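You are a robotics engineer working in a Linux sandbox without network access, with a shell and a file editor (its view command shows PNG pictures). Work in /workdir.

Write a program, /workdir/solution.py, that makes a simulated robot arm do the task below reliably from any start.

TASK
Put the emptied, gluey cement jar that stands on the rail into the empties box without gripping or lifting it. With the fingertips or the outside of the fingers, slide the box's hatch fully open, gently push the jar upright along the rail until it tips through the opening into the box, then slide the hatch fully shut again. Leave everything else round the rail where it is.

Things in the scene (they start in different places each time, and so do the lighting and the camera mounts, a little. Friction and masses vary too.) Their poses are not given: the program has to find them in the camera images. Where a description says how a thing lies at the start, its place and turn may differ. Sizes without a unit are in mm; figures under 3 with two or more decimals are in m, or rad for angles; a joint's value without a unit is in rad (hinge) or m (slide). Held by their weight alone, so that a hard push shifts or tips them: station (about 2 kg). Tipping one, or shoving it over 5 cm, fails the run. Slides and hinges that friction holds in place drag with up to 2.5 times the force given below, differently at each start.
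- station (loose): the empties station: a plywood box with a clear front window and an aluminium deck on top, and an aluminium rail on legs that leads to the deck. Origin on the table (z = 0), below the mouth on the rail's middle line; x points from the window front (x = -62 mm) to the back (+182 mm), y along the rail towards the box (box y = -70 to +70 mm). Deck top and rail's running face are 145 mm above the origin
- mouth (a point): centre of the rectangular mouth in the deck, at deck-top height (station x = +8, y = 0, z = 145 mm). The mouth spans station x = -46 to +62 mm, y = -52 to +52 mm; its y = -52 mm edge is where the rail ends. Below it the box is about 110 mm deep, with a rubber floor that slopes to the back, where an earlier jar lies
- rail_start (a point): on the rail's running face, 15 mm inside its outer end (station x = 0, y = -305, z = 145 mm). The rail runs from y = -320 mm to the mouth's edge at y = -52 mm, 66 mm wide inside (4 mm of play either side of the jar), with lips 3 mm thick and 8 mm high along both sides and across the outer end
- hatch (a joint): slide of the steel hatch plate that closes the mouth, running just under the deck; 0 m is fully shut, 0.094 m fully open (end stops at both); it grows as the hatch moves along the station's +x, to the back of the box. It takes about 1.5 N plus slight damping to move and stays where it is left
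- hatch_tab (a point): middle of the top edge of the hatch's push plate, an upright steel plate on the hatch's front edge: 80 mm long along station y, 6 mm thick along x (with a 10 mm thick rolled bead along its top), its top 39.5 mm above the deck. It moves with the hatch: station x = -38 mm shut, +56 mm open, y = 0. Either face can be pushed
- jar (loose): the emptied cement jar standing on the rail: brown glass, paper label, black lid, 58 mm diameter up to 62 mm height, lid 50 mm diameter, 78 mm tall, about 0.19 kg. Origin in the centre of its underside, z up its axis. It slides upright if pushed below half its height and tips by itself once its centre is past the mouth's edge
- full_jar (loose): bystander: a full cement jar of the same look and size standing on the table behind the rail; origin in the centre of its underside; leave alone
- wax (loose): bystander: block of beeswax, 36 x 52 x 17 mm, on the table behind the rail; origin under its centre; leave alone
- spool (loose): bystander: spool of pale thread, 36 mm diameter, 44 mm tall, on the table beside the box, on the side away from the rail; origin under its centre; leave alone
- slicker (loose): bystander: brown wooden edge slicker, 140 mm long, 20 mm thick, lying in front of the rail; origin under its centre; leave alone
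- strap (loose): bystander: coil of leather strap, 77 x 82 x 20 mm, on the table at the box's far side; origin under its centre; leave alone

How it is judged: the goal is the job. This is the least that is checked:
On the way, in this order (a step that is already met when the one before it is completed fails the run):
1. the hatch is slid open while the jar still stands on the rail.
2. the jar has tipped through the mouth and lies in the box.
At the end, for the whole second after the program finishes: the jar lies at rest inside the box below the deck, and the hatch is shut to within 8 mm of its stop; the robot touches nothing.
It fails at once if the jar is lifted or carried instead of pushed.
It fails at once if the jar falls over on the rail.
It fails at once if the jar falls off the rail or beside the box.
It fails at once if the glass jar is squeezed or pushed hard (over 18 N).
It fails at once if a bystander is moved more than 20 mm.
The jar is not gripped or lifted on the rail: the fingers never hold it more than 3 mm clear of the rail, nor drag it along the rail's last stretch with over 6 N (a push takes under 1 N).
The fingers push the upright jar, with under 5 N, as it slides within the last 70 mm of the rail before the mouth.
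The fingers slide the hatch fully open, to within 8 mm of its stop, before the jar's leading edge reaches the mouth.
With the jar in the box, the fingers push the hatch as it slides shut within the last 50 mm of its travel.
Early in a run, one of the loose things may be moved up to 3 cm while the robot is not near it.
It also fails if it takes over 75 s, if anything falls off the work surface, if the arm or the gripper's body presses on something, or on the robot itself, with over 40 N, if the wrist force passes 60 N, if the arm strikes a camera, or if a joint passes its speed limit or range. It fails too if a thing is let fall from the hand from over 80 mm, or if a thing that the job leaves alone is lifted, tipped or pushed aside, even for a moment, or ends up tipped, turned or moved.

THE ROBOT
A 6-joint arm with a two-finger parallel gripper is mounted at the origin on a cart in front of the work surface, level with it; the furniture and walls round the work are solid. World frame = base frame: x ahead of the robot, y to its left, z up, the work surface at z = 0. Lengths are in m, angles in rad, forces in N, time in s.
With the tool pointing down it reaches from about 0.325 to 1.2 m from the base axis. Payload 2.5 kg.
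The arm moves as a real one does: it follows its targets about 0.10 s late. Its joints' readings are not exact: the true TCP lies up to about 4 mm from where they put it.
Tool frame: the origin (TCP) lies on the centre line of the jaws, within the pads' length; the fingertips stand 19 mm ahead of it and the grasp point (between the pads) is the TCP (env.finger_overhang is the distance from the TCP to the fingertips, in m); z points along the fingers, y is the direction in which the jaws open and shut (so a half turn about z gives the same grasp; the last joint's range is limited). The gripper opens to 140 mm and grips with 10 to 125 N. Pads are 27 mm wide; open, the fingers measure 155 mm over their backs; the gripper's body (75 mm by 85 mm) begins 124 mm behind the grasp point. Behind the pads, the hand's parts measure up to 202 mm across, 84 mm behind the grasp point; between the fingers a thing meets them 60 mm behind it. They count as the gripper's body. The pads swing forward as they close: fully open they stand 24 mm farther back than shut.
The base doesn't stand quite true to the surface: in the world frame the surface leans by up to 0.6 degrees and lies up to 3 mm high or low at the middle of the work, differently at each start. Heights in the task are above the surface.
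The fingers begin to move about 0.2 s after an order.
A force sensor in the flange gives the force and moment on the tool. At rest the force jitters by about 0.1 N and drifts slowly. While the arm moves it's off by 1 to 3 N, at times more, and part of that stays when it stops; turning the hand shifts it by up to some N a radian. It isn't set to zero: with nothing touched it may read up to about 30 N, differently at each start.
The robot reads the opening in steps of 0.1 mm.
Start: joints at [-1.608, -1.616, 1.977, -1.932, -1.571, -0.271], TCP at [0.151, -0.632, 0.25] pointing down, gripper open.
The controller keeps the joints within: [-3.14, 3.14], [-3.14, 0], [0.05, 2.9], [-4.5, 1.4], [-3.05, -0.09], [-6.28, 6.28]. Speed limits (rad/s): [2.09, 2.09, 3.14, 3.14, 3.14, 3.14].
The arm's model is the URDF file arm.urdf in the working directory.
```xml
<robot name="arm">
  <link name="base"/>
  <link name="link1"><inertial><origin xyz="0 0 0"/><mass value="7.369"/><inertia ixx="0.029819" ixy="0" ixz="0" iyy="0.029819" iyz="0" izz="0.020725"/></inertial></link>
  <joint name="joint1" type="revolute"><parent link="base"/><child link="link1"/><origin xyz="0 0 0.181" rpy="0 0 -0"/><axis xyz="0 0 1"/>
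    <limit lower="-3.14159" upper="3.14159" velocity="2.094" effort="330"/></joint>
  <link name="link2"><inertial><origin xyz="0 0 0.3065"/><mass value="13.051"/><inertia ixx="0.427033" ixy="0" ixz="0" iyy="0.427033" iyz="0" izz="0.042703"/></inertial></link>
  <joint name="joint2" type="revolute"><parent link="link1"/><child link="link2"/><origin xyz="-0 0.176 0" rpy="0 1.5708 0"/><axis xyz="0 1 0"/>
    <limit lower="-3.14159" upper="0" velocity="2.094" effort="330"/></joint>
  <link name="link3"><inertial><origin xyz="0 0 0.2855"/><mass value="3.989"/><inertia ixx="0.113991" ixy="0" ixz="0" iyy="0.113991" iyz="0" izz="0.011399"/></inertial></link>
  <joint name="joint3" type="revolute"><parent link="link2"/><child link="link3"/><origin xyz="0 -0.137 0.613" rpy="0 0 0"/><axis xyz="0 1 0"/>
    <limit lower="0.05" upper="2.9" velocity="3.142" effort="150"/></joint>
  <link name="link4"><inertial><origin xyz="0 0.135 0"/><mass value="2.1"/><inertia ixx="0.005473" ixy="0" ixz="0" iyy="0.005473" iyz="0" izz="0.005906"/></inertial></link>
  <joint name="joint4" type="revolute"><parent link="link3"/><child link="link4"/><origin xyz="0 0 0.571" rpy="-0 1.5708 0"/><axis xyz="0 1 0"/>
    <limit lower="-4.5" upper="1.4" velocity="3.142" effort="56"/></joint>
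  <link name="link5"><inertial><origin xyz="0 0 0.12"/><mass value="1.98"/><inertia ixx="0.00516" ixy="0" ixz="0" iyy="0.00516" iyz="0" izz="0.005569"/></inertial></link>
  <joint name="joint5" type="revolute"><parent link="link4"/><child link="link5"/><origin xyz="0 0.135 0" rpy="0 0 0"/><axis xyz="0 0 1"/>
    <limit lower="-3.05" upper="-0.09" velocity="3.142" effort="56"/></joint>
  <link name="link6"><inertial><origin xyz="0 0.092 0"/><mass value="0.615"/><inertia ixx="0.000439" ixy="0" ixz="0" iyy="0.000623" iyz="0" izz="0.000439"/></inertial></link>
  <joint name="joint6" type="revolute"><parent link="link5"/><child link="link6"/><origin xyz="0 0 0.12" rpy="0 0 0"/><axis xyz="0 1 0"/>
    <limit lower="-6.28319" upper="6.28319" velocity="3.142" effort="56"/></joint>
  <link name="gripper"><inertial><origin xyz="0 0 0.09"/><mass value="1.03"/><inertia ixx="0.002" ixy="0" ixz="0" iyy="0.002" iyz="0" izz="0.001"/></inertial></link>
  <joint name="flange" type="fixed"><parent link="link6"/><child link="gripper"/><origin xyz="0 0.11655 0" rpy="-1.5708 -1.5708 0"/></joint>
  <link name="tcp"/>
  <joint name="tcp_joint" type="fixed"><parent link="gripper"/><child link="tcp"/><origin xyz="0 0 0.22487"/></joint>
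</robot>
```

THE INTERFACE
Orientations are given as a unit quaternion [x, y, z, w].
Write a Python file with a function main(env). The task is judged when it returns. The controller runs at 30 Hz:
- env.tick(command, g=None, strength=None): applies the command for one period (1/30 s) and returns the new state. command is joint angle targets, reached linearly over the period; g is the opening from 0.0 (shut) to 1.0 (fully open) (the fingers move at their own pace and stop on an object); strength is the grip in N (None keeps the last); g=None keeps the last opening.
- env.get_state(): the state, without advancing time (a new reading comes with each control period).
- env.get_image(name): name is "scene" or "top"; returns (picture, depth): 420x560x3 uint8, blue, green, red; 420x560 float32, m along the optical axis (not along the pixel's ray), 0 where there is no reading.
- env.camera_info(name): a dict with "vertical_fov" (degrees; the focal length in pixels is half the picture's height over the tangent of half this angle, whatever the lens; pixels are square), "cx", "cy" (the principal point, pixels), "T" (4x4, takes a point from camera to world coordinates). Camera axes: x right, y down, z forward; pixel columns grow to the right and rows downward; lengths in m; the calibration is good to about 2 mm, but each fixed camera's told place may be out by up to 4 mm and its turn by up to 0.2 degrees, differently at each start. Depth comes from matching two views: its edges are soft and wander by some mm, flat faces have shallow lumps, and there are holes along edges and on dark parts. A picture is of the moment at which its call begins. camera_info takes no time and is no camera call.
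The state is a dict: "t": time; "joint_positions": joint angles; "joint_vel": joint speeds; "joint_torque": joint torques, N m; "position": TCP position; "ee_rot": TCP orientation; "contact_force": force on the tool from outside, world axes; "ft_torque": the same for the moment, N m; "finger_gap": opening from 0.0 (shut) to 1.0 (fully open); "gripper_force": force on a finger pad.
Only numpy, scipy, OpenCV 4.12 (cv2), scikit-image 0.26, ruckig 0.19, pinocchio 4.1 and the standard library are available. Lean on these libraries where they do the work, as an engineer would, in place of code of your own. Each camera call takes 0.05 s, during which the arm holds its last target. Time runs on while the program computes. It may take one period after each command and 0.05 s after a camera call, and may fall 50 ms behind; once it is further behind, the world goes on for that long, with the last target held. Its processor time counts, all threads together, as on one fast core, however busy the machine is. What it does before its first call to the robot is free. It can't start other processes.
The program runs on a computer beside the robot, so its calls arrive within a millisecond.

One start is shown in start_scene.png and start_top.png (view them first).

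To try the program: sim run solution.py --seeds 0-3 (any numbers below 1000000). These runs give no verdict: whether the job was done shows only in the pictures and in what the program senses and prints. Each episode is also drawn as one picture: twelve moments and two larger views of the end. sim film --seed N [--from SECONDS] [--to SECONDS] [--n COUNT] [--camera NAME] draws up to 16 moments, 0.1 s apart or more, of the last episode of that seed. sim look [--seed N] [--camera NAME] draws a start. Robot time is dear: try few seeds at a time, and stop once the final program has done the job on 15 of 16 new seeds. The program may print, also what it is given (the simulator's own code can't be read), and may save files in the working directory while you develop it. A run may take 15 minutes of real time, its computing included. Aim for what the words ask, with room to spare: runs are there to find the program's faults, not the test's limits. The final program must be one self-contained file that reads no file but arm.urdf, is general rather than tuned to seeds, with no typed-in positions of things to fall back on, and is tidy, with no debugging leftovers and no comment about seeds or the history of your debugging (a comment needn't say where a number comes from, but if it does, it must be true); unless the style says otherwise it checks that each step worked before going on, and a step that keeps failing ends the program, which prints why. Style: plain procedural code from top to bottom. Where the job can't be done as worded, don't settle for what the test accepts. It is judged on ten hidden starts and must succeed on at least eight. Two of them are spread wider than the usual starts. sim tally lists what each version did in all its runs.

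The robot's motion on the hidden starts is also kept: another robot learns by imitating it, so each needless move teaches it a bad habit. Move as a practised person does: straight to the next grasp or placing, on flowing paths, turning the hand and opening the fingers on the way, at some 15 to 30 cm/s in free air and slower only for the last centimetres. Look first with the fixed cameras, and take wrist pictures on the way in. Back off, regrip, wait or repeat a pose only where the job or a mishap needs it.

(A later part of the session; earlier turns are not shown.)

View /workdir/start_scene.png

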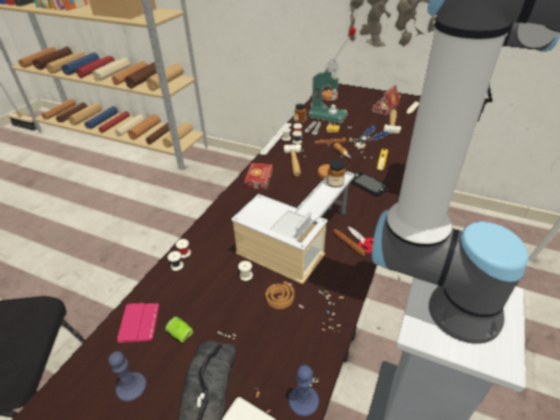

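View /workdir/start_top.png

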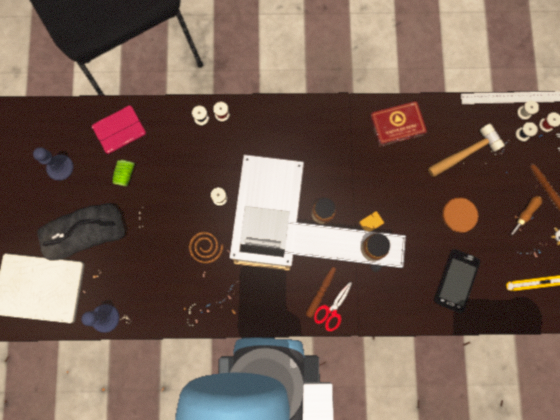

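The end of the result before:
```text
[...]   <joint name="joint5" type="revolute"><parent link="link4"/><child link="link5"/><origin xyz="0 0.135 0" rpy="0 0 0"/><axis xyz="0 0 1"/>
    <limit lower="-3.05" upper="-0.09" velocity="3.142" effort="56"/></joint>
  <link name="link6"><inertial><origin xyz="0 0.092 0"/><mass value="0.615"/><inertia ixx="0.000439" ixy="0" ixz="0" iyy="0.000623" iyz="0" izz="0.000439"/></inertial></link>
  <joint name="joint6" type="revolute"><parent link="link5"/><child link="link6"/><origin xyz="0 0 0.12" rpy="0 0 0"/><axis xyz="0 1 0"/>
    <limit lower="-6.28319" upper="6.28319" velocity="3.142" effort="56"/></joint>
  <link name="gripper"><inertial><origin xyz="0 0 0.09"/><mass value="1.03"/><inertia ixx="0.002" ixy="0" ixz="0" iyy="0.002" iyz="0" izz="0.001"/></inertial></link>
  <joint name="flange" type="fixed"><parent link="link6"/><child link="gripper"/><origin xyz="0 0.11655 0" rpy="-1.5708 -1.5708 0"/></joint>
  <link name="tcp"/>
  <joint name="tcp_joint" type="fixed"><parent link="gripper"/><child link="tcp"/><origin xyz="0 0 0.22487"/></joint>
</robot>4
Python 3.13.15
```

```bash
cd /workdir; sim run --help; sim look --help; sim film --help; sim tally --help; ls pics; for s in 1 2 3; do sim look --seed $s; done; ls pics
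```

```text
usage: sim run [-h] [--seeds SEEDS] [--film] program

positional arguments:
  program

options:
  -h, --help     show this help message and exit
  --seeds SEEDS
  --film
usage: sim look [-h] [--seed SEED] [--camera CAMERA]

options:
  -h, --help       show this help message and exit
  --seed SEED
  --camera CAMERA
usage: sim film [-h] [--seed SEED] [--from START] [--to STOP] [--n N]
                [--camera CAMERA]

options:
  -h, --help       show this help message and exit
  --seed SEED
  --from START
  --to STOP
  --n N
  --camera CAMERA
usage: sim tally [-h] [program]

positional arguments:
  program

options:
  -h, --help  show this help message and exit
picture: /workdir/pics/look_1.png
picture: /workdir/pics/look_2.png
picture: /workdir/pics/look_3.png
look_1.png
look_2.png
look_3.png
```

```bash
cd /workdir; mkdir -p data; cat > cap.py <<'E'
import numpy as np, pickle, os, glob
def main(env):
    d={}
    for n in ("top","scene"):
        d[n]=[env.get_image(n) for _ in range(3)]
        d[n+"_info"]=env.camera_info(n)
    d["state"]=env.get_state()
    k=len(glob.glob("/workdir/data/cap_*.pkl"))
    pickle.dump(d,open(f"/workdir/data/cap_{k}.pkl","wb"))
    print(k,d["top_info"],d["scene_info"],d["state"],env.finger_overhang)
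E
sim run cap.py --seeds 0-3; ls data pics
```

View /workdir/pics/look_1.png

View /workdir/pics/look_2.png

View /workdir/pics/look_3.png

```text
seed 0: ran (1.6 s)
  peaks (forces smoothed over 0.04 s; joint_speed as a share of its limit): {'wrist_N': 0.05, 'joint_speed': 0.0}
  printed:
    3 {'vertical_fov': 41.10957321210129, 'cx': 277.7590396299124, 'cy': 208.3957819754865, 'T': array([[ 0.00401961, -0.98465934,  0.17444148,  0.32677734],
           [-0.99998713, -0.00341807,  0.00374868, -0.01571626],
           [-0.00309492, -0.1744543 , -0.98466041,  1.4254169 ],
           [ 0.        ,  0.        ,  0.        ,  1.        ]])} {'vertical_fov': 55.80586665451775, 'cx': 281.7210421784947, 'cy': 215.419556630505, 'T': array([[-0.92707767, -0.2265848 ,  0.2986408 ,  0.17177394],
           [-0.37428254,  0.60403894, -0.70359757,  0.79015525],
           [-0.02096616, -0.76406563, -0.64479774,  0.88818075],
           [ 0.        ,  0.        ,  0.        ,  1.        ]])} {'t': 0.3, 'joint_positions': array([-1.60799967, -1.61629981,  1.97739919, -1.93189815, -1.57080161,
           -0.2710008 ]), 'joint_vel': array([-0.00017594,  0.00059011,  0.00084275, -0.0016677 ,  0.00066662,
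            0.00035591]), 'joint_torque': array([-1.63106104e-01, -3.93583144e+01, -4.47467693e+01, -4.29542294e+00,
            1.87911839e-03,  2.32049383e-03]), 'position': array([ 0.150583 , -0.6323309,  0.2502138]), 'ee_rot': array([ 7.84752614e-01, -6.19809112e-01, -1.41244065e-06,  2.54693627e-06]), 'contact_force': array([  4.33530098,   8.51604453, -14.20207917]), 'ft_torque': array([ 0.31827913, -0.01892464,  0.0837889 ]), 'gripper_force': 0.0, 'finger_gap': 0.9997928571428571} 0.019
seed 1: ran (1.6 s)
  peaks (forces smoothed over 0.04 s; joint_speed as a share of its limit): {'wrist_N': 0.03, 'joint_speed': 0.0}
  printed:
    1 {'vertical_fov': 41.10957321210129, 'cx': 277.7590396299124, 'cy': 208.3957819754865, 'T': array([[-0.01913263, -0.98968043,  0.14200911,  0.34054288],
           [-0.9997998 ,  0.0181064 , -0.00851536, -0.01845033],
           [ 0.00585621, -0.1421436 , -0.98982872,  1.42134871],
           [ 0.        ,  0.        ,  0.        ,  1.        ]])} {'vertical_fov': 55.80586665451775, 'cx': 281.7210421784947, 'cy': 215.419556630505, 'T': array([[-0.90847279, -0.27368066,  0.31587353,  0.19426863],
           [-0.41791981,  0.58672554, -0.69361097,  0.81337224],
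           [ 0.00449684, -0.76213649, -0.64740076,  0.88782259],
           [ 0.        ,  0.        ,  0.        ,  1.        ]])} {'t': 0.3, 'joint_positions': array([-1.60800139, -1.61630538,  1.97740021, -1.93190093, -1.57080273,
           -0.27100016]), 'joint_vel': array([ 3.83543104e-04, -1.83275290e-04, -1.20158965e-03,  5.07066822e-04,
           -1.44346080e-03,  5.39041065e-05]), 'joint_torque': array([ 3.76268593e-01, -3.98526249e+01, -4.46559575e+01, -4.26389457e+00,
            9.75694789e-03,  1.45771301e-02]), 'position': array([ 0.15058153, -0.63233115,  0.25021696]), 'ee_rot': array([ 7.84751883e-01, -6.19810037e-01,  2.98531621e-07,  5.83420788e-06]), 'contact_force': array([ 1.05828757, -8.29764321, -3.64828568]), 'ft_torque': array([ 0.02591741, -0.01291654,  0.03156502]), 'gripper_force': 0.0, 'finger_gap': 0.9997928571428571} 0.019
seed 2: ran (1.6 s)
  peaks (forces smoothed over 0.04 s; joint_speed as a share of its limit): {'wrist_N': 0.03, 'joint_speed': 0.0}
  printed:
    0 {'vertical_fov': 41.10957321210129, 'cx': 277.7590396299124, 'cy': 208.3957819754865, 'T': array([[-0.02872849, -0.98486792,  0.17090893,  0.31075471],
           [-0.99948626,  0.03073303,  0.00909401, -0.0358281 ],
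           [-0.01420895, -0.17055986, -0.98524486,  1.44532141],
           [ 0.        ,  0.        ,  0.        ,  1.        ]])} {'vertical_fov': 55.80586665451775, 'cx': 281.7210421784947, 'cy': 215.419556630505, 'T': array([[-0.91233482, -0.26493758,  0.31217503,  0.16602311],
           [-0.40944062,  0.59384299, -0.69261019,  0.78697475],
           [-0.00188449, -0.75970953, -0.65025985,  0.89585641],
           [ 0.        ,  0.        ,  0.        ,  1.        ]])} {'t': 0.3, 'joint_positions': array([-1.6080024 , -1.6163015 ,  1.97740091, -1.93189895, -1.57080053,
           -0.27100363]), 'joint_vel': array([-8.23134022e-06, -1.08597632e-04, -4.25833547e-05,  1.54322805e-04,
            6.70690536e-04, -1.45371031e-04]), 'joint_torque': array([-2.90800499e-01, -3.92381845e+01, -4.47884781e+01, -4.28248357e+00,
           -5.49129488e-03, -2.99834315e-03]), 'position': array([ 0.15058167, -0.63233055,  0.25021384]), 'ee_rot': array([ 7.84752643e-01, -6.19809074e-01, -7.48071553e-07,  2.54155391e-06]), 'contact_force': array([ -0.2060649 ,  -3.21011908, -12.15417263]), 'ft_torque': array([ 0.04755627, -0.17243468,  0.04788389]), 'gripper_force': 0.0, 'finger_gap': 0.9997928571428571} 0.019
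seed 3: ran (1.6 s)
  peaks (forces smoothed over 0.04 s; joint_speed as a share of its limit): {'wrist_N': 0.04, 'joint_speed': 0.0}
  printed:
    2 {'vertical_fov': 41.10957321210129, 'cx': 277.7590396299124, 'cy': 208.3957819754865, 'T': array([[-0.01236503, -0.98584916,  0.16717816,  0.31449235],
           [-0.99988474,  0.0136636 ,  0.00661954, -0.03049128],
           [-0.00881013, -0.16707704, -0.98590448,  1.43710335],
           [ 0.        ,  0.        ,  0.        ,  1.        ]])} {'vertical_fov': 55.80586665451775, 'cx': 281.7210421784947, 'cy': 215.419556630505, 'T': array([[-0.90719145, -0.27570307,  0.31779158,  0.16763047],
           [-0.42066059,  0.58193249, -0.69598797,  0.80182704],
           [ 0.00695278, -0.76507673, -0.64390159,  0.89188849],
           [ 0.        ,  0.        ,  0.        ,  1.        ]])} {'t': 0.3, 'joint_positions': array([-1.60800082, -1.61629802,  1.97739725, -1.93190001, -1.57079941,
           -0.27100109]), 'joint_vel': array([ 0.00064764,  0.00148488, -0.00045162,  0.00087877, -0.00064666,
           -0.00066628]), 'joint_torque': array([-5.09382170e-01, -3.95532322e+01, -4.47259117e+01, -4.27877673e+00,
           -2.77465400e-02, -3.41733389e-02]), 'position': array([ 0.15058295, -0.63233291,  0.25021418]), 'ee_rot': array([ 7.84752345e-01, -6.19809452e-01,  7.27599700e-08,  2.70959955e-06]), 'contact_force': array([3.99818818, 0.08001487, 0.40970241]), 'ft_torque': array([ 0.00323361, -0.04207613,  0.04444993]), 'gripper_force': 0.0, 'finger_gap': 0.9997928571428571} 0.019
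4 run
data:
cap_0.pkl
cap_1.pkl
cap_2.pkl
cap_3.pkl

pics:
look_1.png
look_2.png
look_3.png
```

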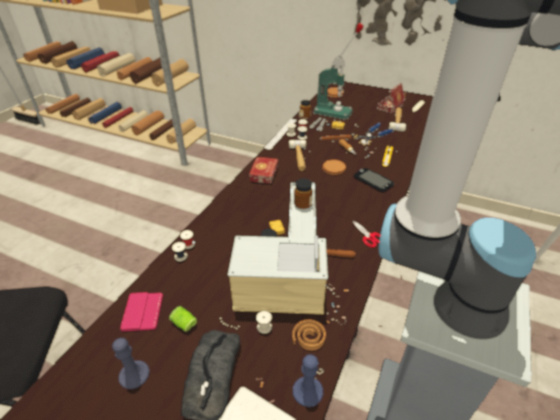

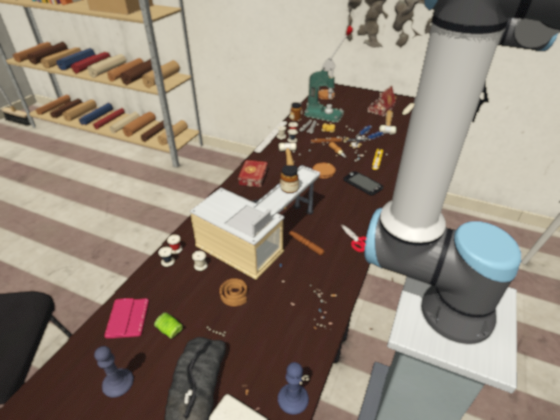

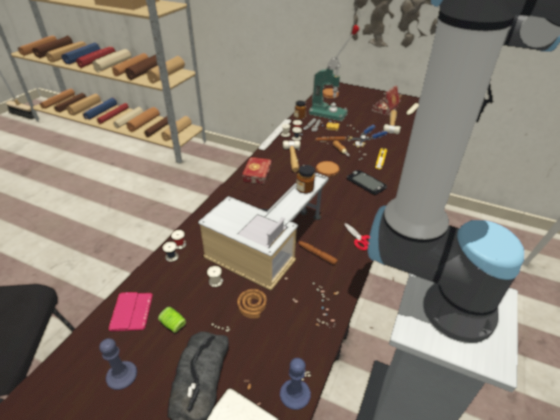

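```bash
cd /workdir; cat > viz.py <<'E'
import numpy as np,pickle,cv2,sys
def cloud(dep,info):
    h,w=dep.shape; f=h/2/np.tan(np.radians(info['vertical_fov'])/2)
    u,v=np.meshgrid(np.arange(w),np.arange(h))
    P=np.stack([(u-info['cx'])/f*dep,(v-info['cy'])/f*dep,dep],-1)
    return P@info['T'][:3,:3].T+info['T'][:3,3]
if __name__=="__main__":
  rows=[]
  for k in range(4):
    d=pickle.load(open(f'data/cap_{k}.pkl','rb'))
    im,dep=d['top'][0]; P=cloud(dep,d['top_info'])
    z=cv2.applyColorMap(np.clip((P[...,2]+.01)/.25*255,0,255).astype(np.uint8),cv2.COLORMAP_TURBO); z[dep==0]=0
    z2=cv2.applyColorMap(np.clip((P[...,2]-.125)/.04*255,0,255).astype(np.uint8),cv2.COLORMAP_TURBO); z2[dep==0]=0
    sl=np.s_[120:310,190:450]
    rows.append(cv2.resize(np.hstack([im[sl],z[sl],z2[sl]]),None,fx=2.2,fy=2.2,interpolation=cv2.INTER_NEAREST))
    print(np.nanstd(np.where(dep>0,dep-d['top'][1][1],np.nan)[200:230,240:280]))
  cv2.imwrite('pics/v.png',np.vstack(rows))
  rows=[]
  for k in range(4):
    d=pickle.load(open(f'data/cap_{k}.pkl','rb'))
    im,dep=d['scene'][0]; P=cloud(dep,d['scene_info'])
    z=cv2.applyColorMap(np.clip((P[...,2]+.01)/.25*255,0,255).astype(np.uint8),cv2.COLORMAP_TURBO); z[dep==0]=0
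    z2=cv2.applyColorMap(np.clip((P[...,2]-.125)/.04*255,0,255).astype(np.uint8),cv2.COLORMAP_TURBO); z2[dep==0]=0
    sl=np.s_[150:320,180:380]
    rows.append(cv2.resize(np.hstack([im[sl],z[sl],z2[sl]]),None,fx=2.6,fy=2.6,interpolation=cv2.INTER_NEAREST))
  cv2.imwrite('pics/v2.png',np.vstack(rows))
E
python3 viz.py
```

View /workdir/pics/v.png

View /workdir/pics/v2.png

```text
0.22034878
0.15298913
0.16982521
0.07260911
```

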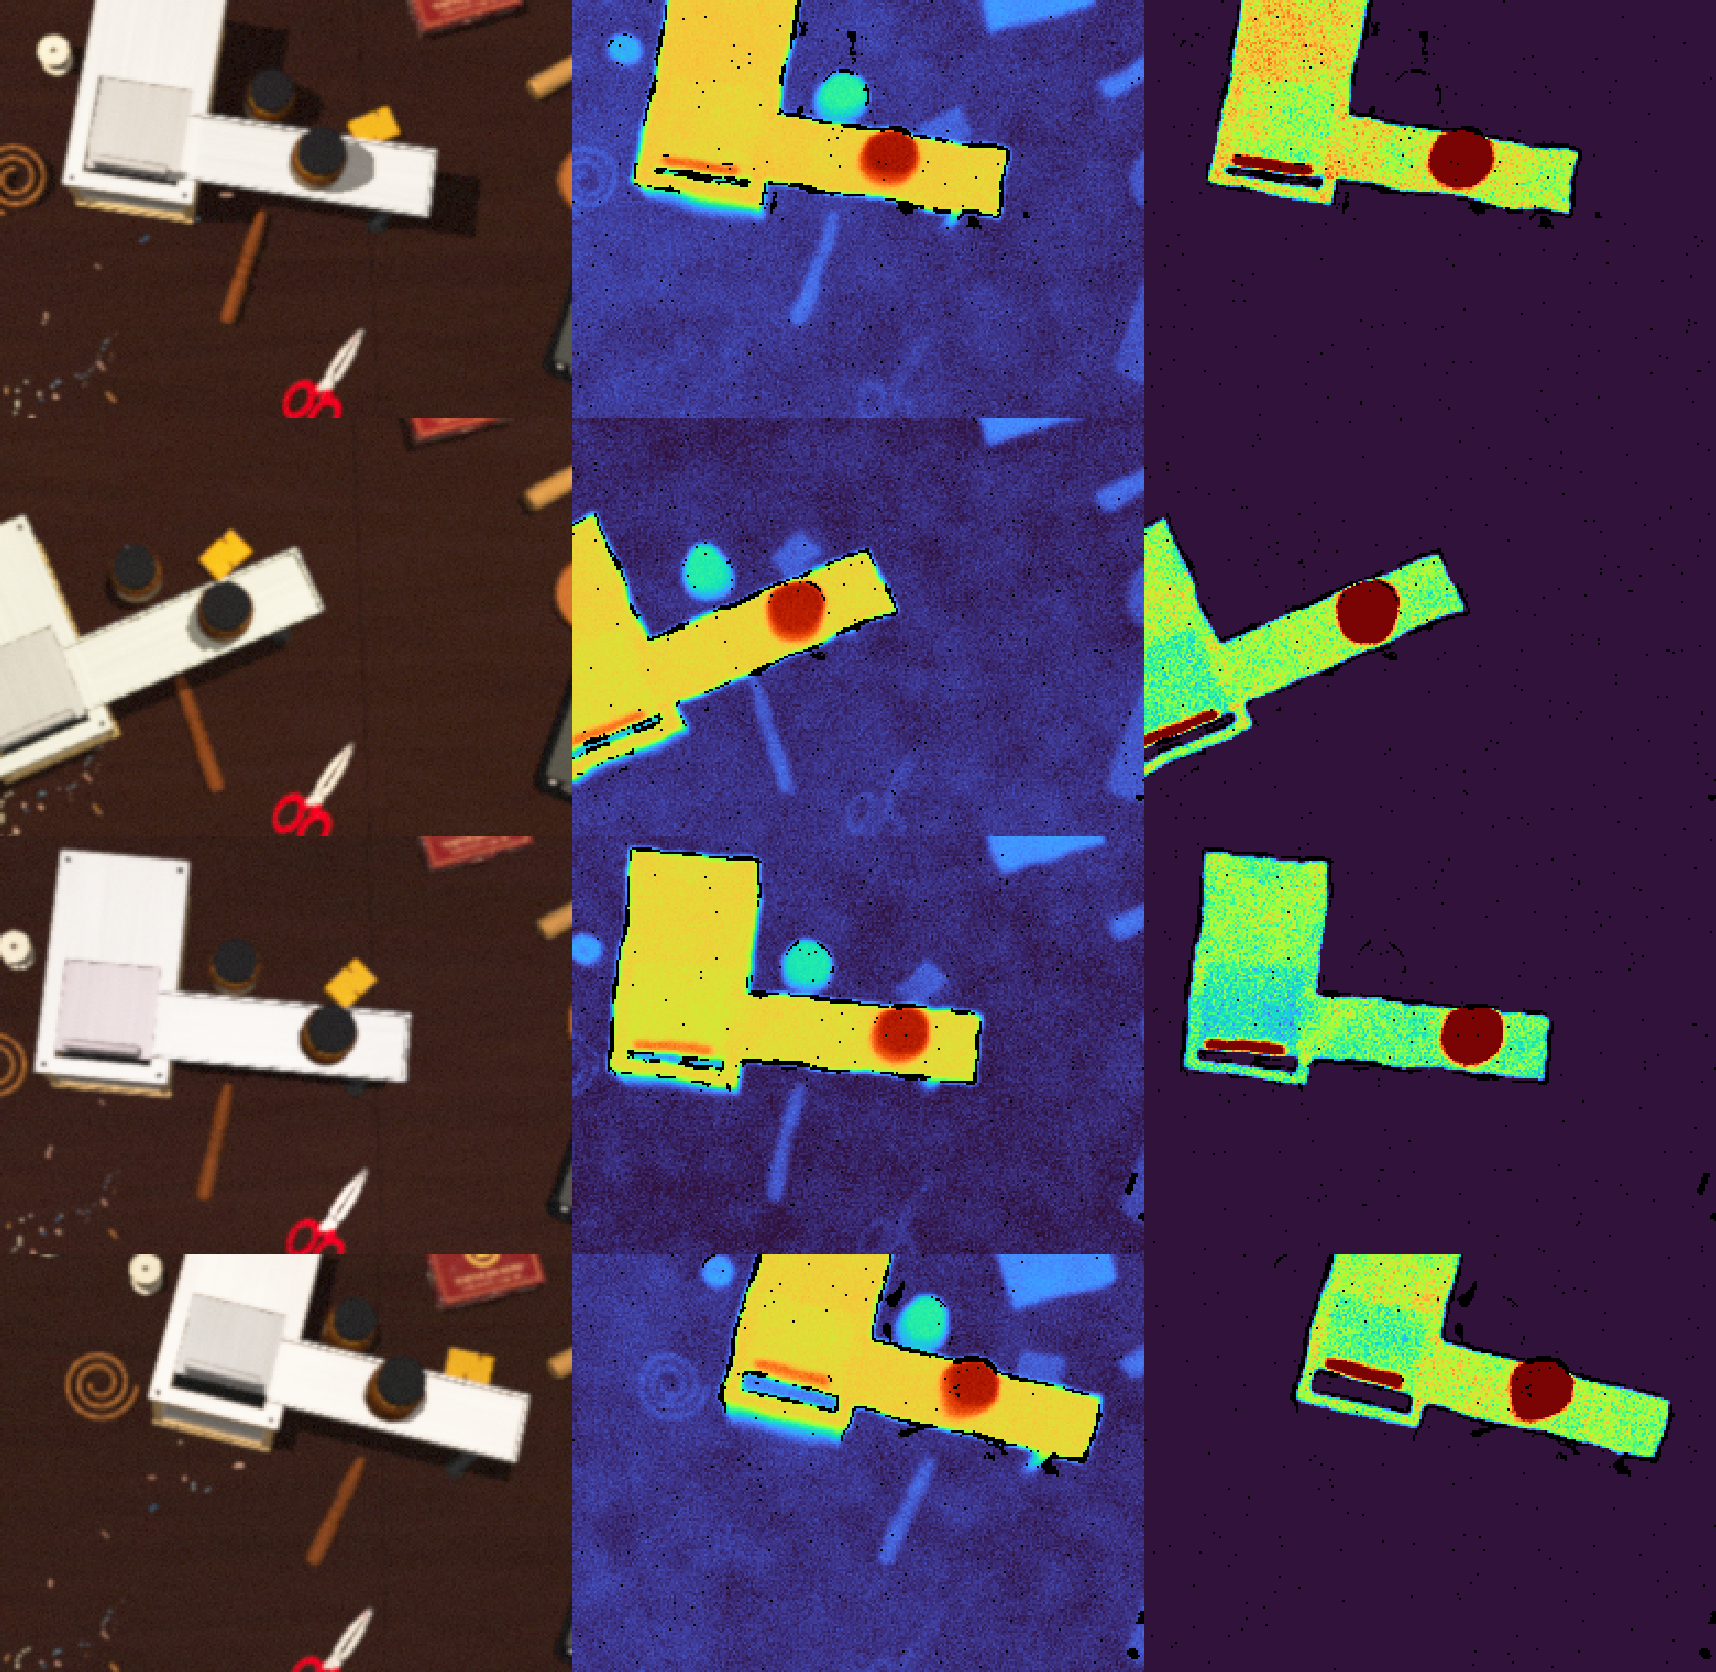

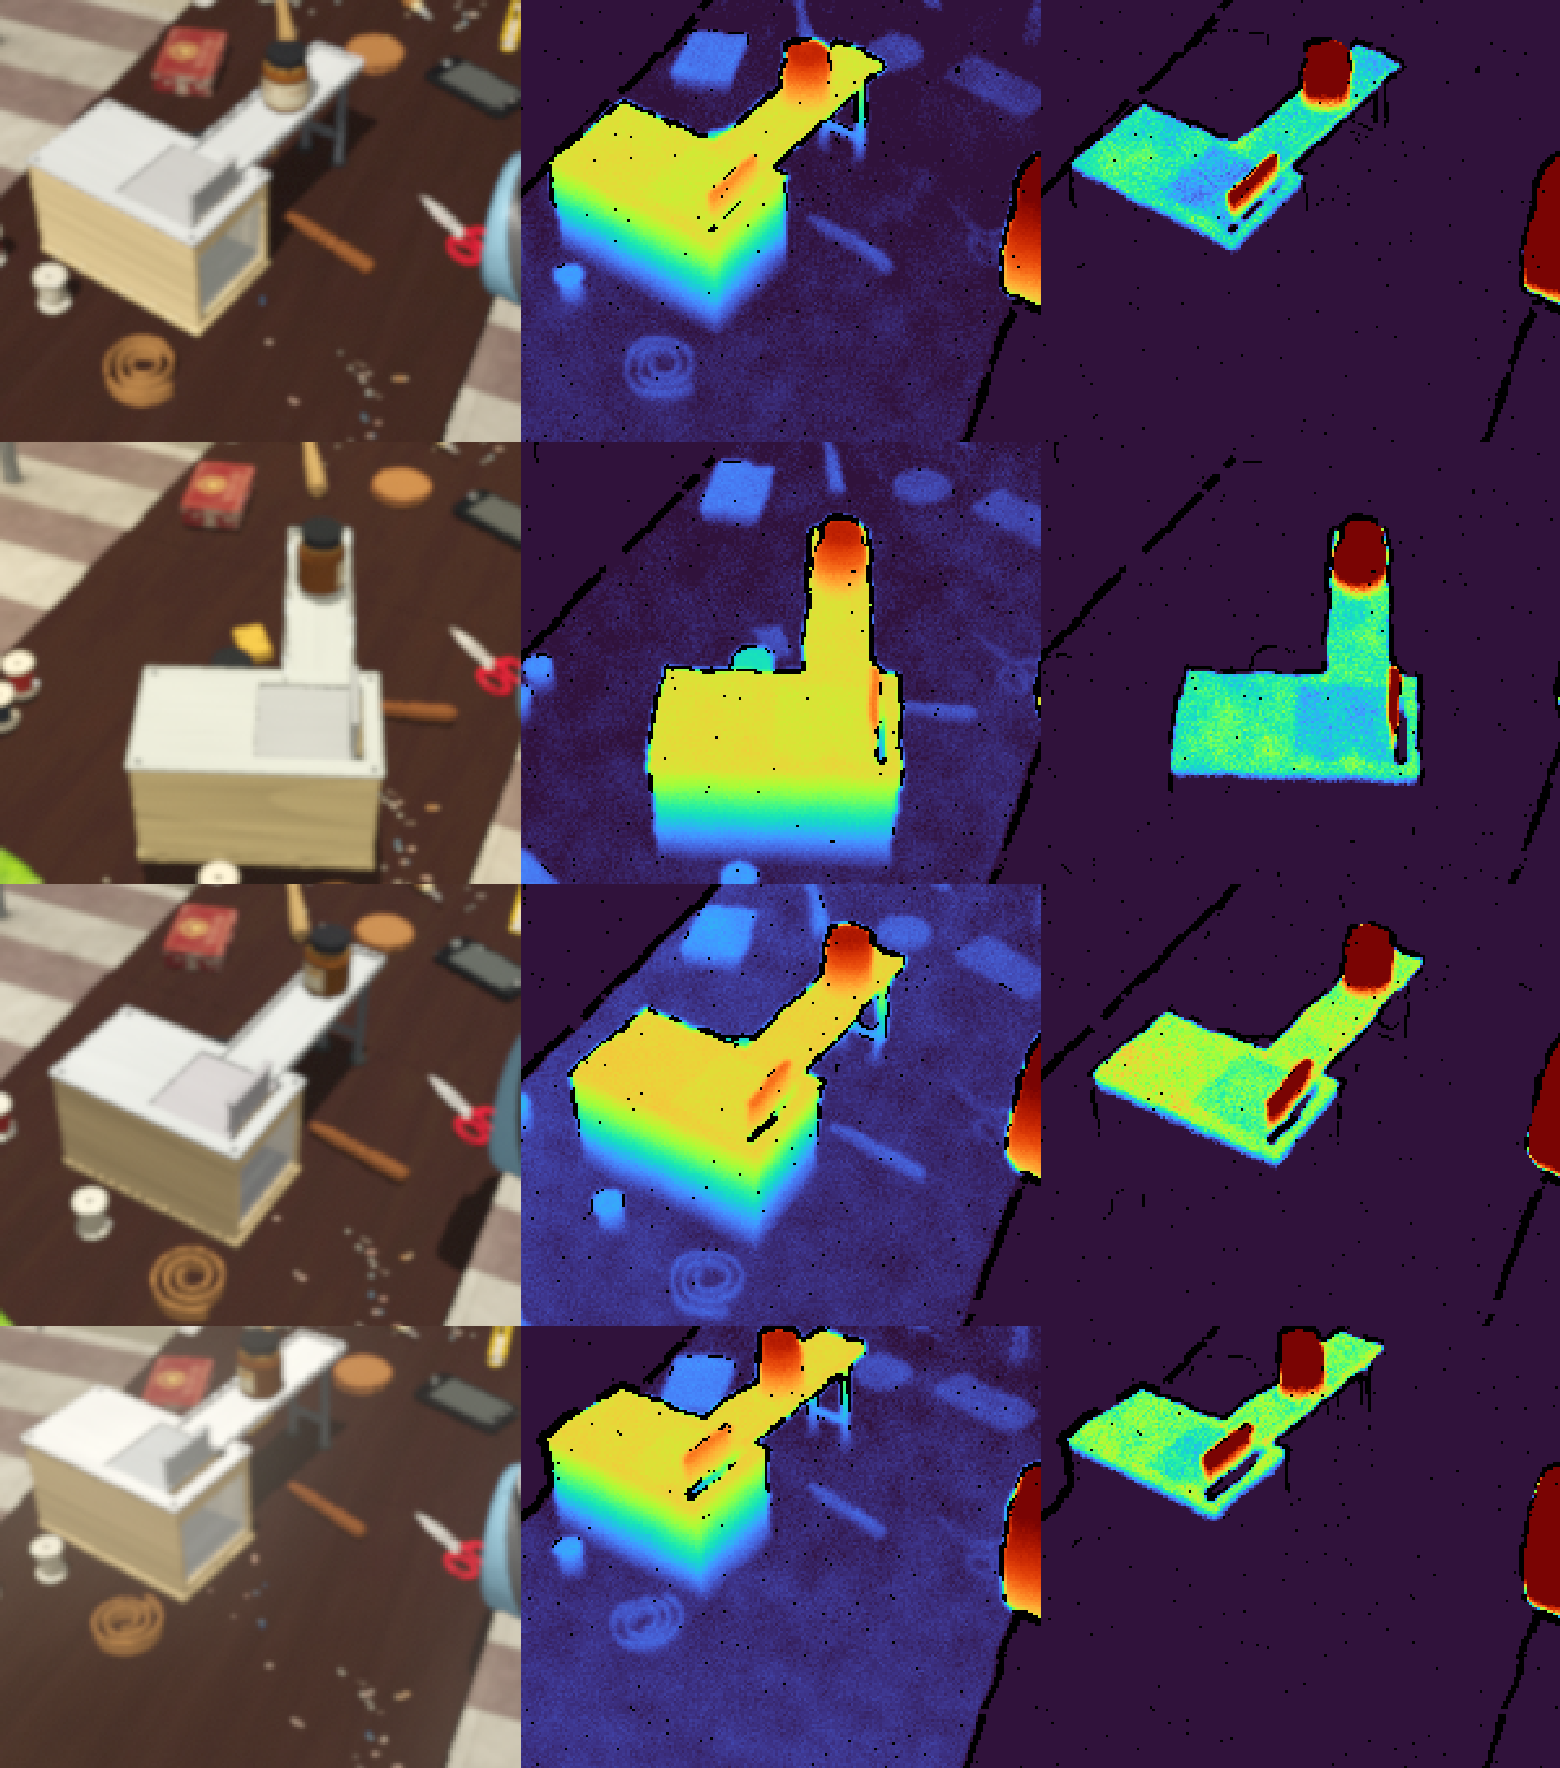

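```bash
cd /workdir; cat > perc.py <<'E'
import numpy as np, cv2
from scipy.optimize import least_squares
DECK_Z=0.145
DECK=(-0.062,0.182,-0.070,0.070)
RAIL=(-0.036,0.036,-0.323,0.0)
MOUTH=(-0.046,0.062,-0.052,0.052)
def cloud(depth,info):
    h,w=depth.shape; f=h/2/np.tan(np.radians(info['vertical_fov'])/2)
    v,u=np.nonzero(depth>0); d=depth[v,u]
    T=info['T']
    P=np.stack([(u-info['cx'])/f*d,(v-info['cy'])/f*d,d],-1)@T[:3,:3].T+T[:3,3]
    return P,T[:3,3]
def to_station(pose,p):
    c,s=np.cos(pose[2]),np.sin(pose[2])
    return (p[...,:2]-pose[:2])@np.array([[c,-s],[s,c]])
def rect(p,r):
    return np.maximum(np.maximum(r[0]-p[:,0],p[:,0]-r[1]),np.maximum(r[2]-p[:,1],p[:,1]-r[3]))
def outline(p): return np.minimum(rect(p,DECK),rect(p,RAIL))
def coarse(P):
    p=P[(abs(P[:,2]-DECK_Z)<0.015)&(np.hypot(P[:,0],P[:,1])>0.3)&(np.hypot(P[:,0],P[:,1])<1.2),:2]
    cell=((p+1.2)/0.008).astype(int)
    g=np.zeros((300,300),np.uint8); g[cell[:,0],cell[:,1]]=1
    n,lab,st,_=cv2.connectedComponentsWithStats(g)
    p=p[lab[cell[:,0],cell[:,1]]==1+np.argmax(st[1:,4])][::10]
    cen=np.array([0.042,-0.059])
    best=None
    for yaw in np.radians(np.arange(-180,180,3)):
        c,s=np.cos(yaw),np.sin(yaw)
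        pose=np.r_[p.mean(0)-np.array([[c,-s],[s,c]])@cen,yaw]
        e=np.maximum(outline(to_station(pose,p)),0).mean()
        if best is None or e<best[0]: best=(e,pose)
    return best[1]
def refine(P,eye,pose,reach=0.045):
    P=P[(abs(P[:,0]-pose[0])<.5)&(abs(P[:,1]-pose[1])<.5)&(P[:,2]<DECK_Z+.02)&(P[:,2]>-.02)]
    q=to_station(pose,P)
    z=np.median(P[(outline(q)<-0.01)&(rect(q,MOUTH)>0)&(P[:,2]>DECK_Z-0.02),2])
    on=abs(P[:,2]-z)<0.008; below=P[:,2]<z-0.008
    X=eye+(P-eye)*((z-eye[2])/(P[:,2]-eye[2]))[:,None]
    X[on]=P[on]
    sign=np.where(on,1.,-1.)
    X=X[on|below];sign=sign[on|below]
    for band,step in ((reach,6),(0.010,1)):
        q=to_station(pose,X)
        k=np.nonzero((abs(outline(q))<band)&((rect(q,MOUTH)>0.005)|(sign>0)))[0][::step]
        x,s=X[k],sign[k]
        f=lambda p: np.maximum(s*outline(to_station(p,x))+0.002,0)
        r=least_squares(f,pose,loss='soft_l1',f_scale=0.004,x_scale=[1,1,5],xtol=1e-4,ftol=1e-4)
        pose=r.x
    return pose,z,x,s,(r.fun>0.006).mean()
if __name__=="__main__":
  import pickle,time,glob
  rows=[]
  for fn in sorted(glob.glob('data/cap_*.pkl')):
    d=pickle.load(open(fn,'rb')); row=[]
    for n in('top','scene'):
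      for i in range(3):
        t=time.time();P,eye=cloud(d[n][i][1],d[n+'_info']);t1=time.time()
        if n=='top':p0=coarse(P)
        t2=time.time()
        pose,z,x,s,bad=refine(P,eye,p0+[0.02,-0.02,0.05]*np.array(i-1))
        t3=time.time()
        q=to_station(pose,P);h=P[:,2]-z
        tab=(abs(q[:,1])<.03)&(q[:,0]>-.06)&(q[:,0]<.07)&(h>.025)&(h<.05)
        lid=(abs(q[:,0])<.04)&(q[:,1]>-.34)&(q[:,1]<-.06)&(h>.068)&(h<.09)
        print(fn,n,(p0*1000).round(),(pose*1000).round(1),round(z*1000,1),round(bad,3),'tab',tab.sum(),(np.median(q[tab,0])*1000).round(1),'jar',lid.sum(),(q[lid].mean(0)*1000).round(1),np.round([t1-t,t2-t1,t3-t2],3))
      im=np.zeros((900,640,3),np.uint8)
      def px(q): return (int((q[0]+.1)*2000),int((q[1]+.35)*2000))
      for a,b in zip(to_station(pose,x),s): cv2.circle(im,px(a),1,(0,255,0) if b>0 else (0,0,255),-1)
      for a in q[tab|lid]: cv2.circle(im,px(a),1,(255,255,0),-1)
      for r in(DECK,RAIL,MOUTH): cv2.rectangle(im,px((r[0],r[2])),px((r[1],r[3])),(255,255,255))
      row.append(im)
    rows.append(np.vstack(row))
  cv2.imwrite('pics/v.png',cv2.resize(np.hstack(rows),None,fx=.75,fy=.75,interpolation=cv2.INTER_AREA))
E
OMP_NUM_THREADS=1 python3 perc.py
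```

View /workdir/pics/v.png

```text
data/cap_0.pkl top [ 602.   36. -209.] [ 600.3   37.6 -184.6] 148.8 0.035 tab 81 -36.9 jar 329 [  -3.3 -192.9] [0.013 0.01  0.023]
data/cap_0.pkl top [ 599.   32. -157.] [ 600.8   38.  -189.1] 148.5 0.036 tab 92 -37.6 jar 328 [  -3.3 -193.6] [0.008 0.009 0.016]
data/cap_0.pkl top [ 603.   35. -209.] [ 602.6   37.5 -191.8] 148.7 0.042 tab 85 -39.0 jar 330 [  -3.5 -192.9] [0.005 0.009 0.016]
data/cap_0.pkl scene [ 603.   35. -209.] [ 597.5   42.8 -174.2] 138.8 0.024 tab 65 -38.6 jar 102 [  -6.1 -191.3] [0.007 0.    0.01 ]
data/cap_0.pkl scene [ 603.   35. -209.] [ 597.5   43.3 -177.1] 139.2 0.023 tab 69 -38.3 jar 98 [  -5.8 -190.4] [0.004 0.    0.009]
data/cap_0.pkl scene [ 603.   35. -209.] [ 597.    42.8 -179.7] 138.5 0.014 tab 80 -37.7 jar 99 [  -5.6 -190.6] [0.006 0.    0.009]
data/cap_1.pkl top [439. 152. 367.] [437.7 146.7 386.6] 144.7 0.03 tab 78 -34.5 jar 391 [  -2.2 -220.9] [0.01  0.009 0.016]
data/cap_1.pkl top [439. 150. 367.] [437.1 146.6 386.6] 144.8 0.039 tab 85 -33.6 jar 387 [  -1.9 -220.5] [0.008 0.009 0.015]
data/cap_1.pkl top [439. 149. 367.] [438.5 147.1 381.5] 144.4 0.044 tab 84 -36.0 jar 403 [  -2.5 -220.8] [0.004 0.009 0.017]
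data/cap_1.pkl scene [439. 149. 367.] [441.6 143.2 385.5] 140.0 0.007 tab 50 -32.5 jar 121 [   1.1 -216.1] [0.005 0.    0.012]
data/cap_1.pkl scene [439. 149. 367.] [441.8 142.8 384.4] 139.8 0.006 tab 54 -34.2 jar 119 [   1.8 -215. ] [0.004 0.    0.011]
data/cap_1.pkl scene [439. 149. 367.] [441.  142.9 389.5] 140.2 0.006 tab 53 -33.2 jar 128 [   2.4 -216.2] [0.004 0.    0.012]
data/cap_2.pkl top [ 551.   71. -105.] [ 548.8   72.3 -107.8] 142.9 0.025 tab 89 -34.8 jar 353 [  -4.7 -232.8] [0.012 0.009 0.015]
data/cap_2.pkl top [ 550.   73. -105.] [ 548.7   73.  -111.3] 143.5 0.023 tab 90 -35.0 jar 363 [  -3.2 -233.3] [0.007 0.009 0.014]
data/cap_2.pkl top [ 551.   72. -105.] [ 551.6   72.3 -120.8] 143.4 0.05 tab 79 -38.6 jar 364 [  -4.6 -233.1] [0.004 0.009 0.017]
data/cap_2.pkl scene [ 551.   72. -105.] [ 550.6   79.6 -108.3] 145.4 0.012 tab 73 -37.2 jar 114 [  -4.6 -228.6] [0.004 0.    0.011]
data/cap_2.pkl scene [ 551.   72. -105.] [ 550.    79.1 -102.8] 146.0 0.011 tab 68 -37.5 jar 116 [  -4.7 -226.7] [0.004 0.    0.011]
data/cap_2.pkl scene [ 551.   72. -105.] [ 549.7   78.6 -100.3] 146.0 0.014 tab 65 -37.1 jar 118 [  -5.3 -227.2] [0.006 0.    0.01 ]
data/cap_3.pkl top [ 654.  -52. -262.] [ 652.5  -43.4 -237.9] 145.4 0.021 tab 102 -24.4 jar 331 [  -2.4 -179.9] [0.005 0.009 0.015]
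data/cap_3.pkl top [ 651.  -55. -209.] [ 651.6  -44.  -234.7] 145.9 0.021 tab 103 -24.1 jar 301 [  -1.9 -178.4] [0.004 0.009 0.015]
data/cap_3.pkl top [ 655.  -51. -262.] [ 655.   -44.7 -249.9] 146.0 0.044 tab 105 -27.3 jar 330 [  -3.  -177.9] [0.006 0.009 0.016]
data/cap_3.pkl scene [ 655.  -51. -262.] [ 644.3  -45.  -235.4] 143.0 0.023 tab 68 -25.3 jar 97 [  -4.8 -172.3] [0.006 0.    0.009]
data/cap_3.pkl scene [ 655.  -51. -262.] [ 645.6  -44.2 -235.9] 143.0 0.022 tab 76 -26.6 jar 94 [  -3.3 -173.1] [0.005 0.    0.009]
data/cap_3.pkl scene [ 655.  -51. -262.] [ 644.7  -44.1 -238.1] 143.1 0.033 tab 71 -23.8 jar 95 [  -1.5 -172.7] [0.005 0.    0.008]
```

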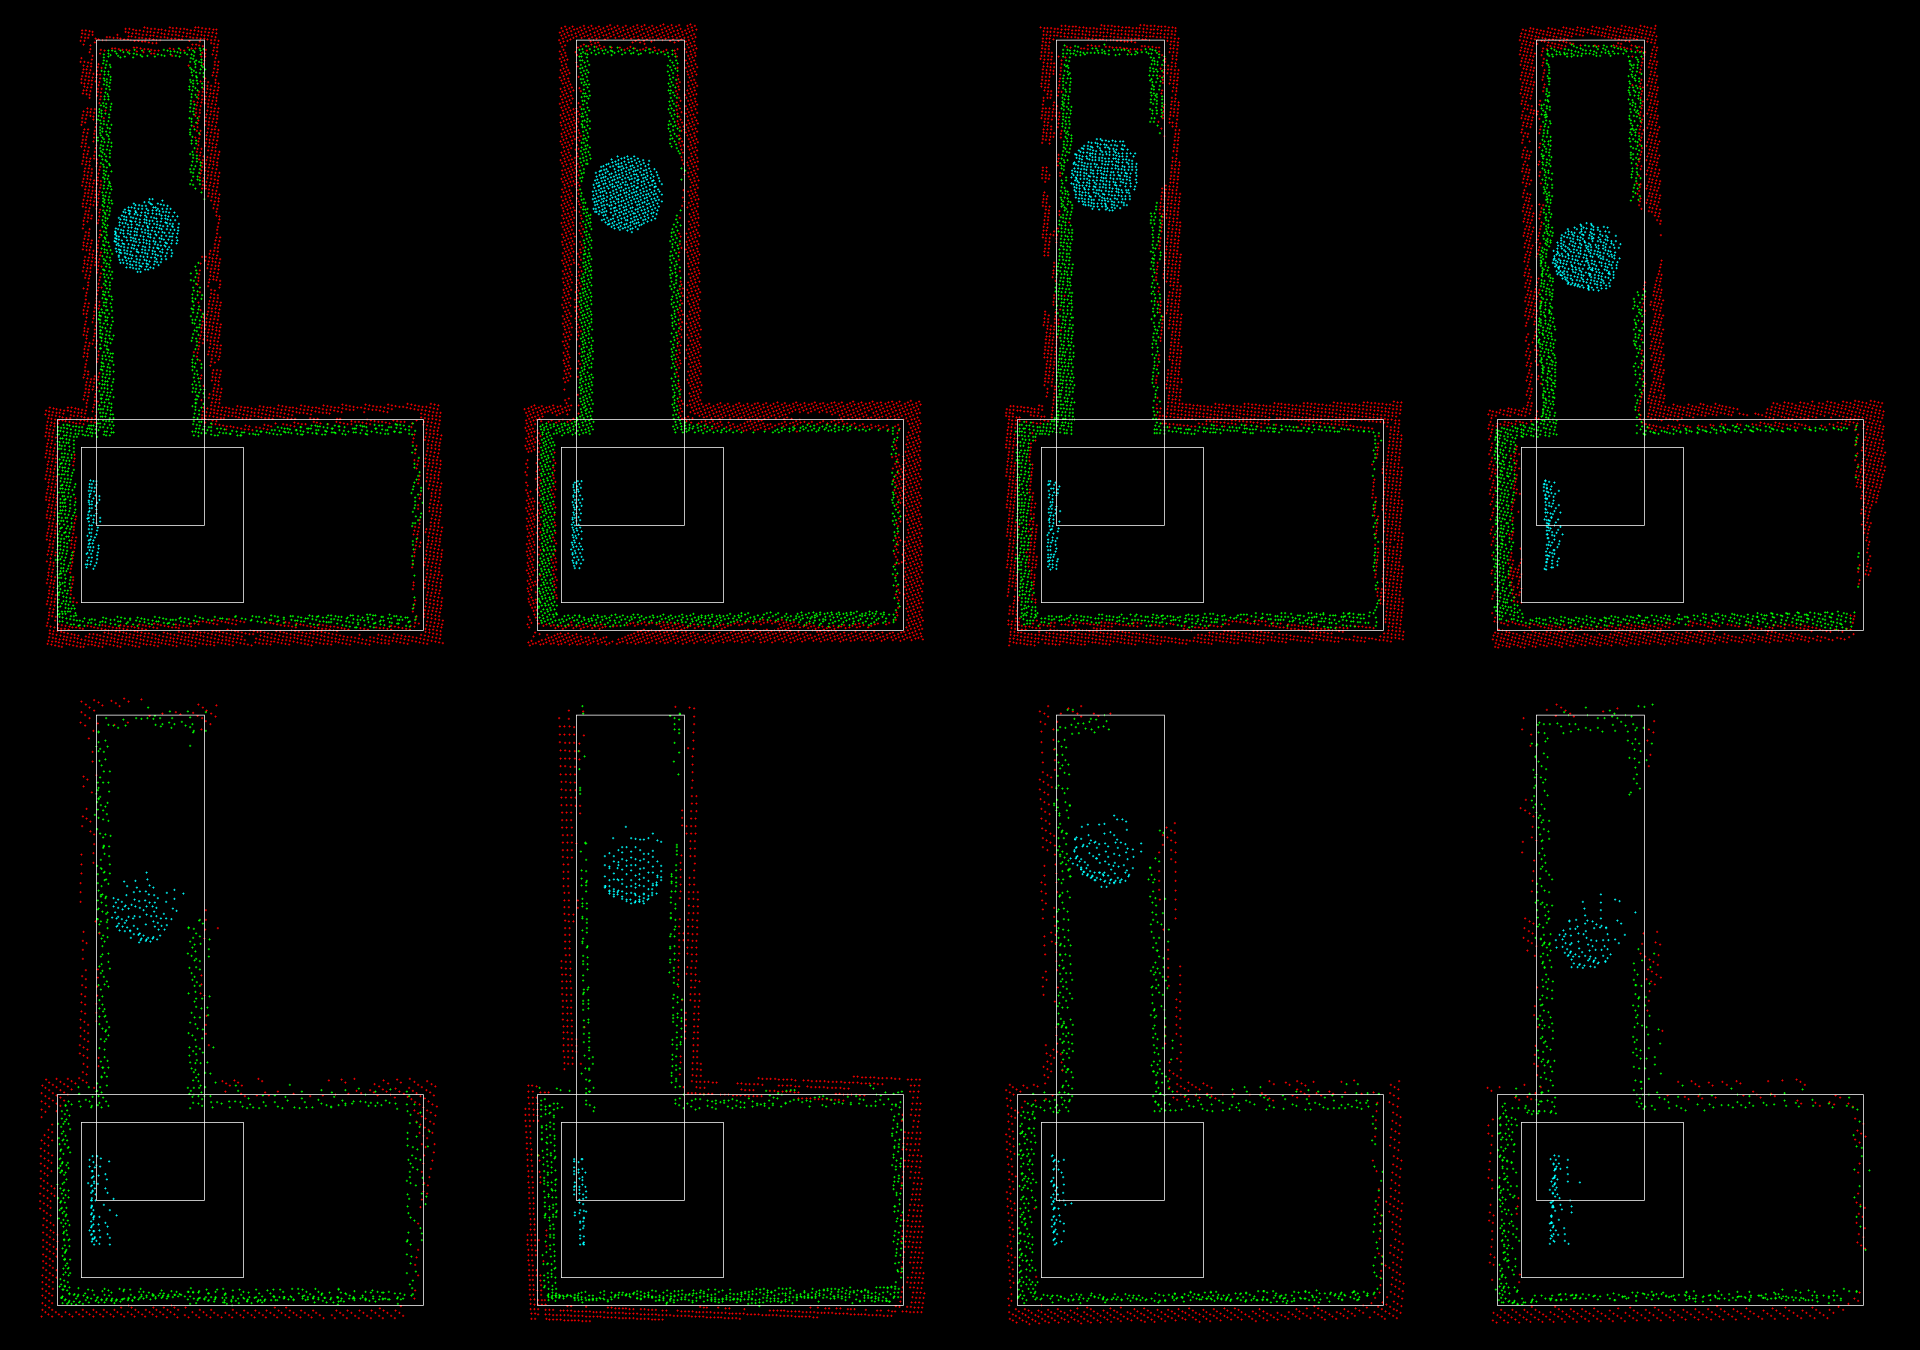

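```bash
cd /workdir; python3 - <<'E'
s=open('perc.py').read()
s=s.replace("""    for band,step in ((reach,6),(0.010,1)):""","""    pose=np.r_[pose,0]
    for band,step in ((reach,8),(0.016,2),(0.014,1)):""")
s=s.replace("np.maximum(s*outline(to_station(p,x))+0.002,0)","np.maximum(s*(outline(to_station(p,x))+p[3])+0.003,0)").replace("x_scale=[1,1,5]","x_scale=[1,1,5,1]")
s=s.replace("(rect(q,MOUTH)>0.005)","(rect(q,MOUTH)>0.008)").replace("p0+[0.02,-0.02,0.05]*np.array(i-1)","p0+[0.025,-0.025,0.1]*np.array(i-1)")
open('perc.py','w').write(s)
E
OMP_NUM_THREADS=1 python3 perc.py
```

```text
data/cap_0.pkl top [ 602.   36. -209.] [ 600.3   37.5 -186.2    3.4] 148.8 0.009 tab 80 -37.1 jar 329 [  -3.  -192.7] [0.008 0.01  0.023]
data/cap_0.pkl top [ 599.   32. -157.] [ 600.5   37.6 -188.1    3.4] 148.5 0.013 tab 92 -37.3 jar 328 [  -3.3 -193.2] [0.009 0.009 0.019]
data/cap_0.pkl top [ 603.   35. -209.] [ 600.3   37.5 -183.2    3.2] 148.9 0.008 tab 84 -36.6 jar 330 [  -2.8 -192.5] [0.008 0.009 0.02 ]
data/cap_0.pkl scene [ 603.   35. -209.] [ 5.978e+02  4.270e+01 -1.767e+02 -4.000e-01] 138.8 0.025 tab 65 -38.9 jar 102 [  -5.9 -191.2] [0.006 0.    0.014]
data/cap_0.pkl scene [ 603.   35. -209.] [ 5.975e+02  4.320e+01 -1.788e+02  1.000e-01] 139.2 0.023 tab 69 -38.4 jar 98 [  -5.6 -190.3] [0.006 0.    0.012]
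data/cap_0.pkl scene [ 603.   35. -209.] [ 5.970e+02  4.310e+01 -1.806e+02 -1.000e-01] 138.5 0.019 tab 79 -37.7 jar 99 [  -5.4 -190.9] [0.005 0.    0.013]
data/cap_1.pkl top [439. 152. 367.] [437.1 145.9 389.    3.4] 144.6 0.002 tab 78 -33.7 jar 391 [  -1.8 -220.3] [0.007 0.009 0.02 ]
data/cap_1.pkl top [439. 150. 367.] [437.  145.8 387.9   4. ] 144.8 0.004 tab 85 -33.2 jar 387 [  -1.8 -219.9] [0.007 0.009 0.019]
data/cap_1.pkl top [439. 149. 367.] [437.3 146.5 384.7   3.6] 144.4 0.002 tab 85 -34.7 jar 403 [  -1.9 -220.6] [0.005 0.009 0.02 ]
data/cap_1.pkl scene [439. 149. 367.] [441.9 143.9 384.2   1. ] 139.9 0.006 tab 49 -32.9 jar 121 [   0.8 -216.6] [0.005 0.    0.014]
data/cap_1.pkl scene [439. 149. 367.] [442.  143.8 383.6   1.3] 139.8 0.007 tab 53 -33.2 jar 119 [   1.5 -215.8] [0.005 0.    0.013]
data/cap_1.pkl scene [439. 149. 367.] [441.5 143.7 386.2   1.2] 140.1 0.007 tab 53 -33.9 jar 128 [   2.5 -216.7] [0.004 0.    0.014]
data/cap_2.pkl top [ 551.   71. -105.] [ 548.6   72.1 -108.6    2.8] 142.8 0.008 tab 90 -34.6 jar 353 [  -4.3 -232.5] [0.007 0.009 0.02 ]
data/cap_2.pkl top [ 550.   73. -105.] [ 548.4   72.8 -109.8    3. ] 143.5 0.004 tab 90 -34.7 jar 363 [  -3.3 -233. ] [0.005 0.009 0.018]
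data/cap_2.pkl top [ 551.   72. -105.] [ 548.9   72.  -111.7    3. ] 143.5 0.004 tab 76 -35.9 jar 363 [  -4.2 -232.4] [0.006 0.01  0.019]
data/cap_2.pkl scene [ 551.   72. -105.] [ 5.502e+02  7.950e+01 -1.069e+02  4.000e-01] 145.3 0.011 tab 73 -36.8 jar 115 [  -4.7 -228.5] [0.004 0.    0.012]
data/cap_2.pkl scene [ 551.   72. -105.] [ 5.497e+02  7.880e+01 -1.018e+02 -1.000e-01] 146.0 0.014 tab 68 -37.2 jar 116 [  -4.7 -226.4] [0.005 0.    0.011]
data/cap_2.pkl scene [ 551.   72. -105.] [ 5.492e+02  7.870e+01 -9.930e+01  3.000e-01] 145.9 0.015 tab 66 -36.6 jar 118 [  -5.  -227.2] [0.004 0.    0.012]
data/cap_3.pkl top [ 654.  -52. -262.] [ 651.6  -44.  -235.8    2.7] 145.3 0.006 tab 102 -23.6 jar 332 [  -2.1 -179.1] [0.006 0.009 0.018]
data/cap_3.pkl top [ 651.  -55. -209.] [ 651.4  -44.3 -234.8    2.8] 145.9 0.004 tab 103 -23.7 jar 301 [  -1.8 -178. ] [0.004 0.009 0.017]
data/cap_3.pkl top [ 655.  -51. -262.] [ 651.6  -44.5 -234.8    3. ] 146.0 0.005 tab 105 -23.6 jar 330 [  -2.3 -177.3] [0.005 0.009 0.019]
data/cap_3.pkl scene [ 655.  -51. -262.] [ 645.1  -45.4 -235.9   -1.2] 142.9 0.031 tab 69 -26.2 jar 98 [  -5.8 -172.2] [0.004 0.    0.012]
data/cap_3.pkl scene [ 655.  -51. -262.] [ 645.7  -44.9 -234.7   -1.3] 143.0 0.025 tab 75 -26.9 jar 94 [  -3.8 -172.4] [0.005 0.    0.011]
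data/cap_3.pkl scene [ 655.  -51. -262.] [ 6.439e+02 -4.430e+01 -2.351e+02 -3.000e-01] 143.0 0.03 tab 71 -23.1 jar 96 [  -1.4 -172.1] [0.004 0.    0.011]
```

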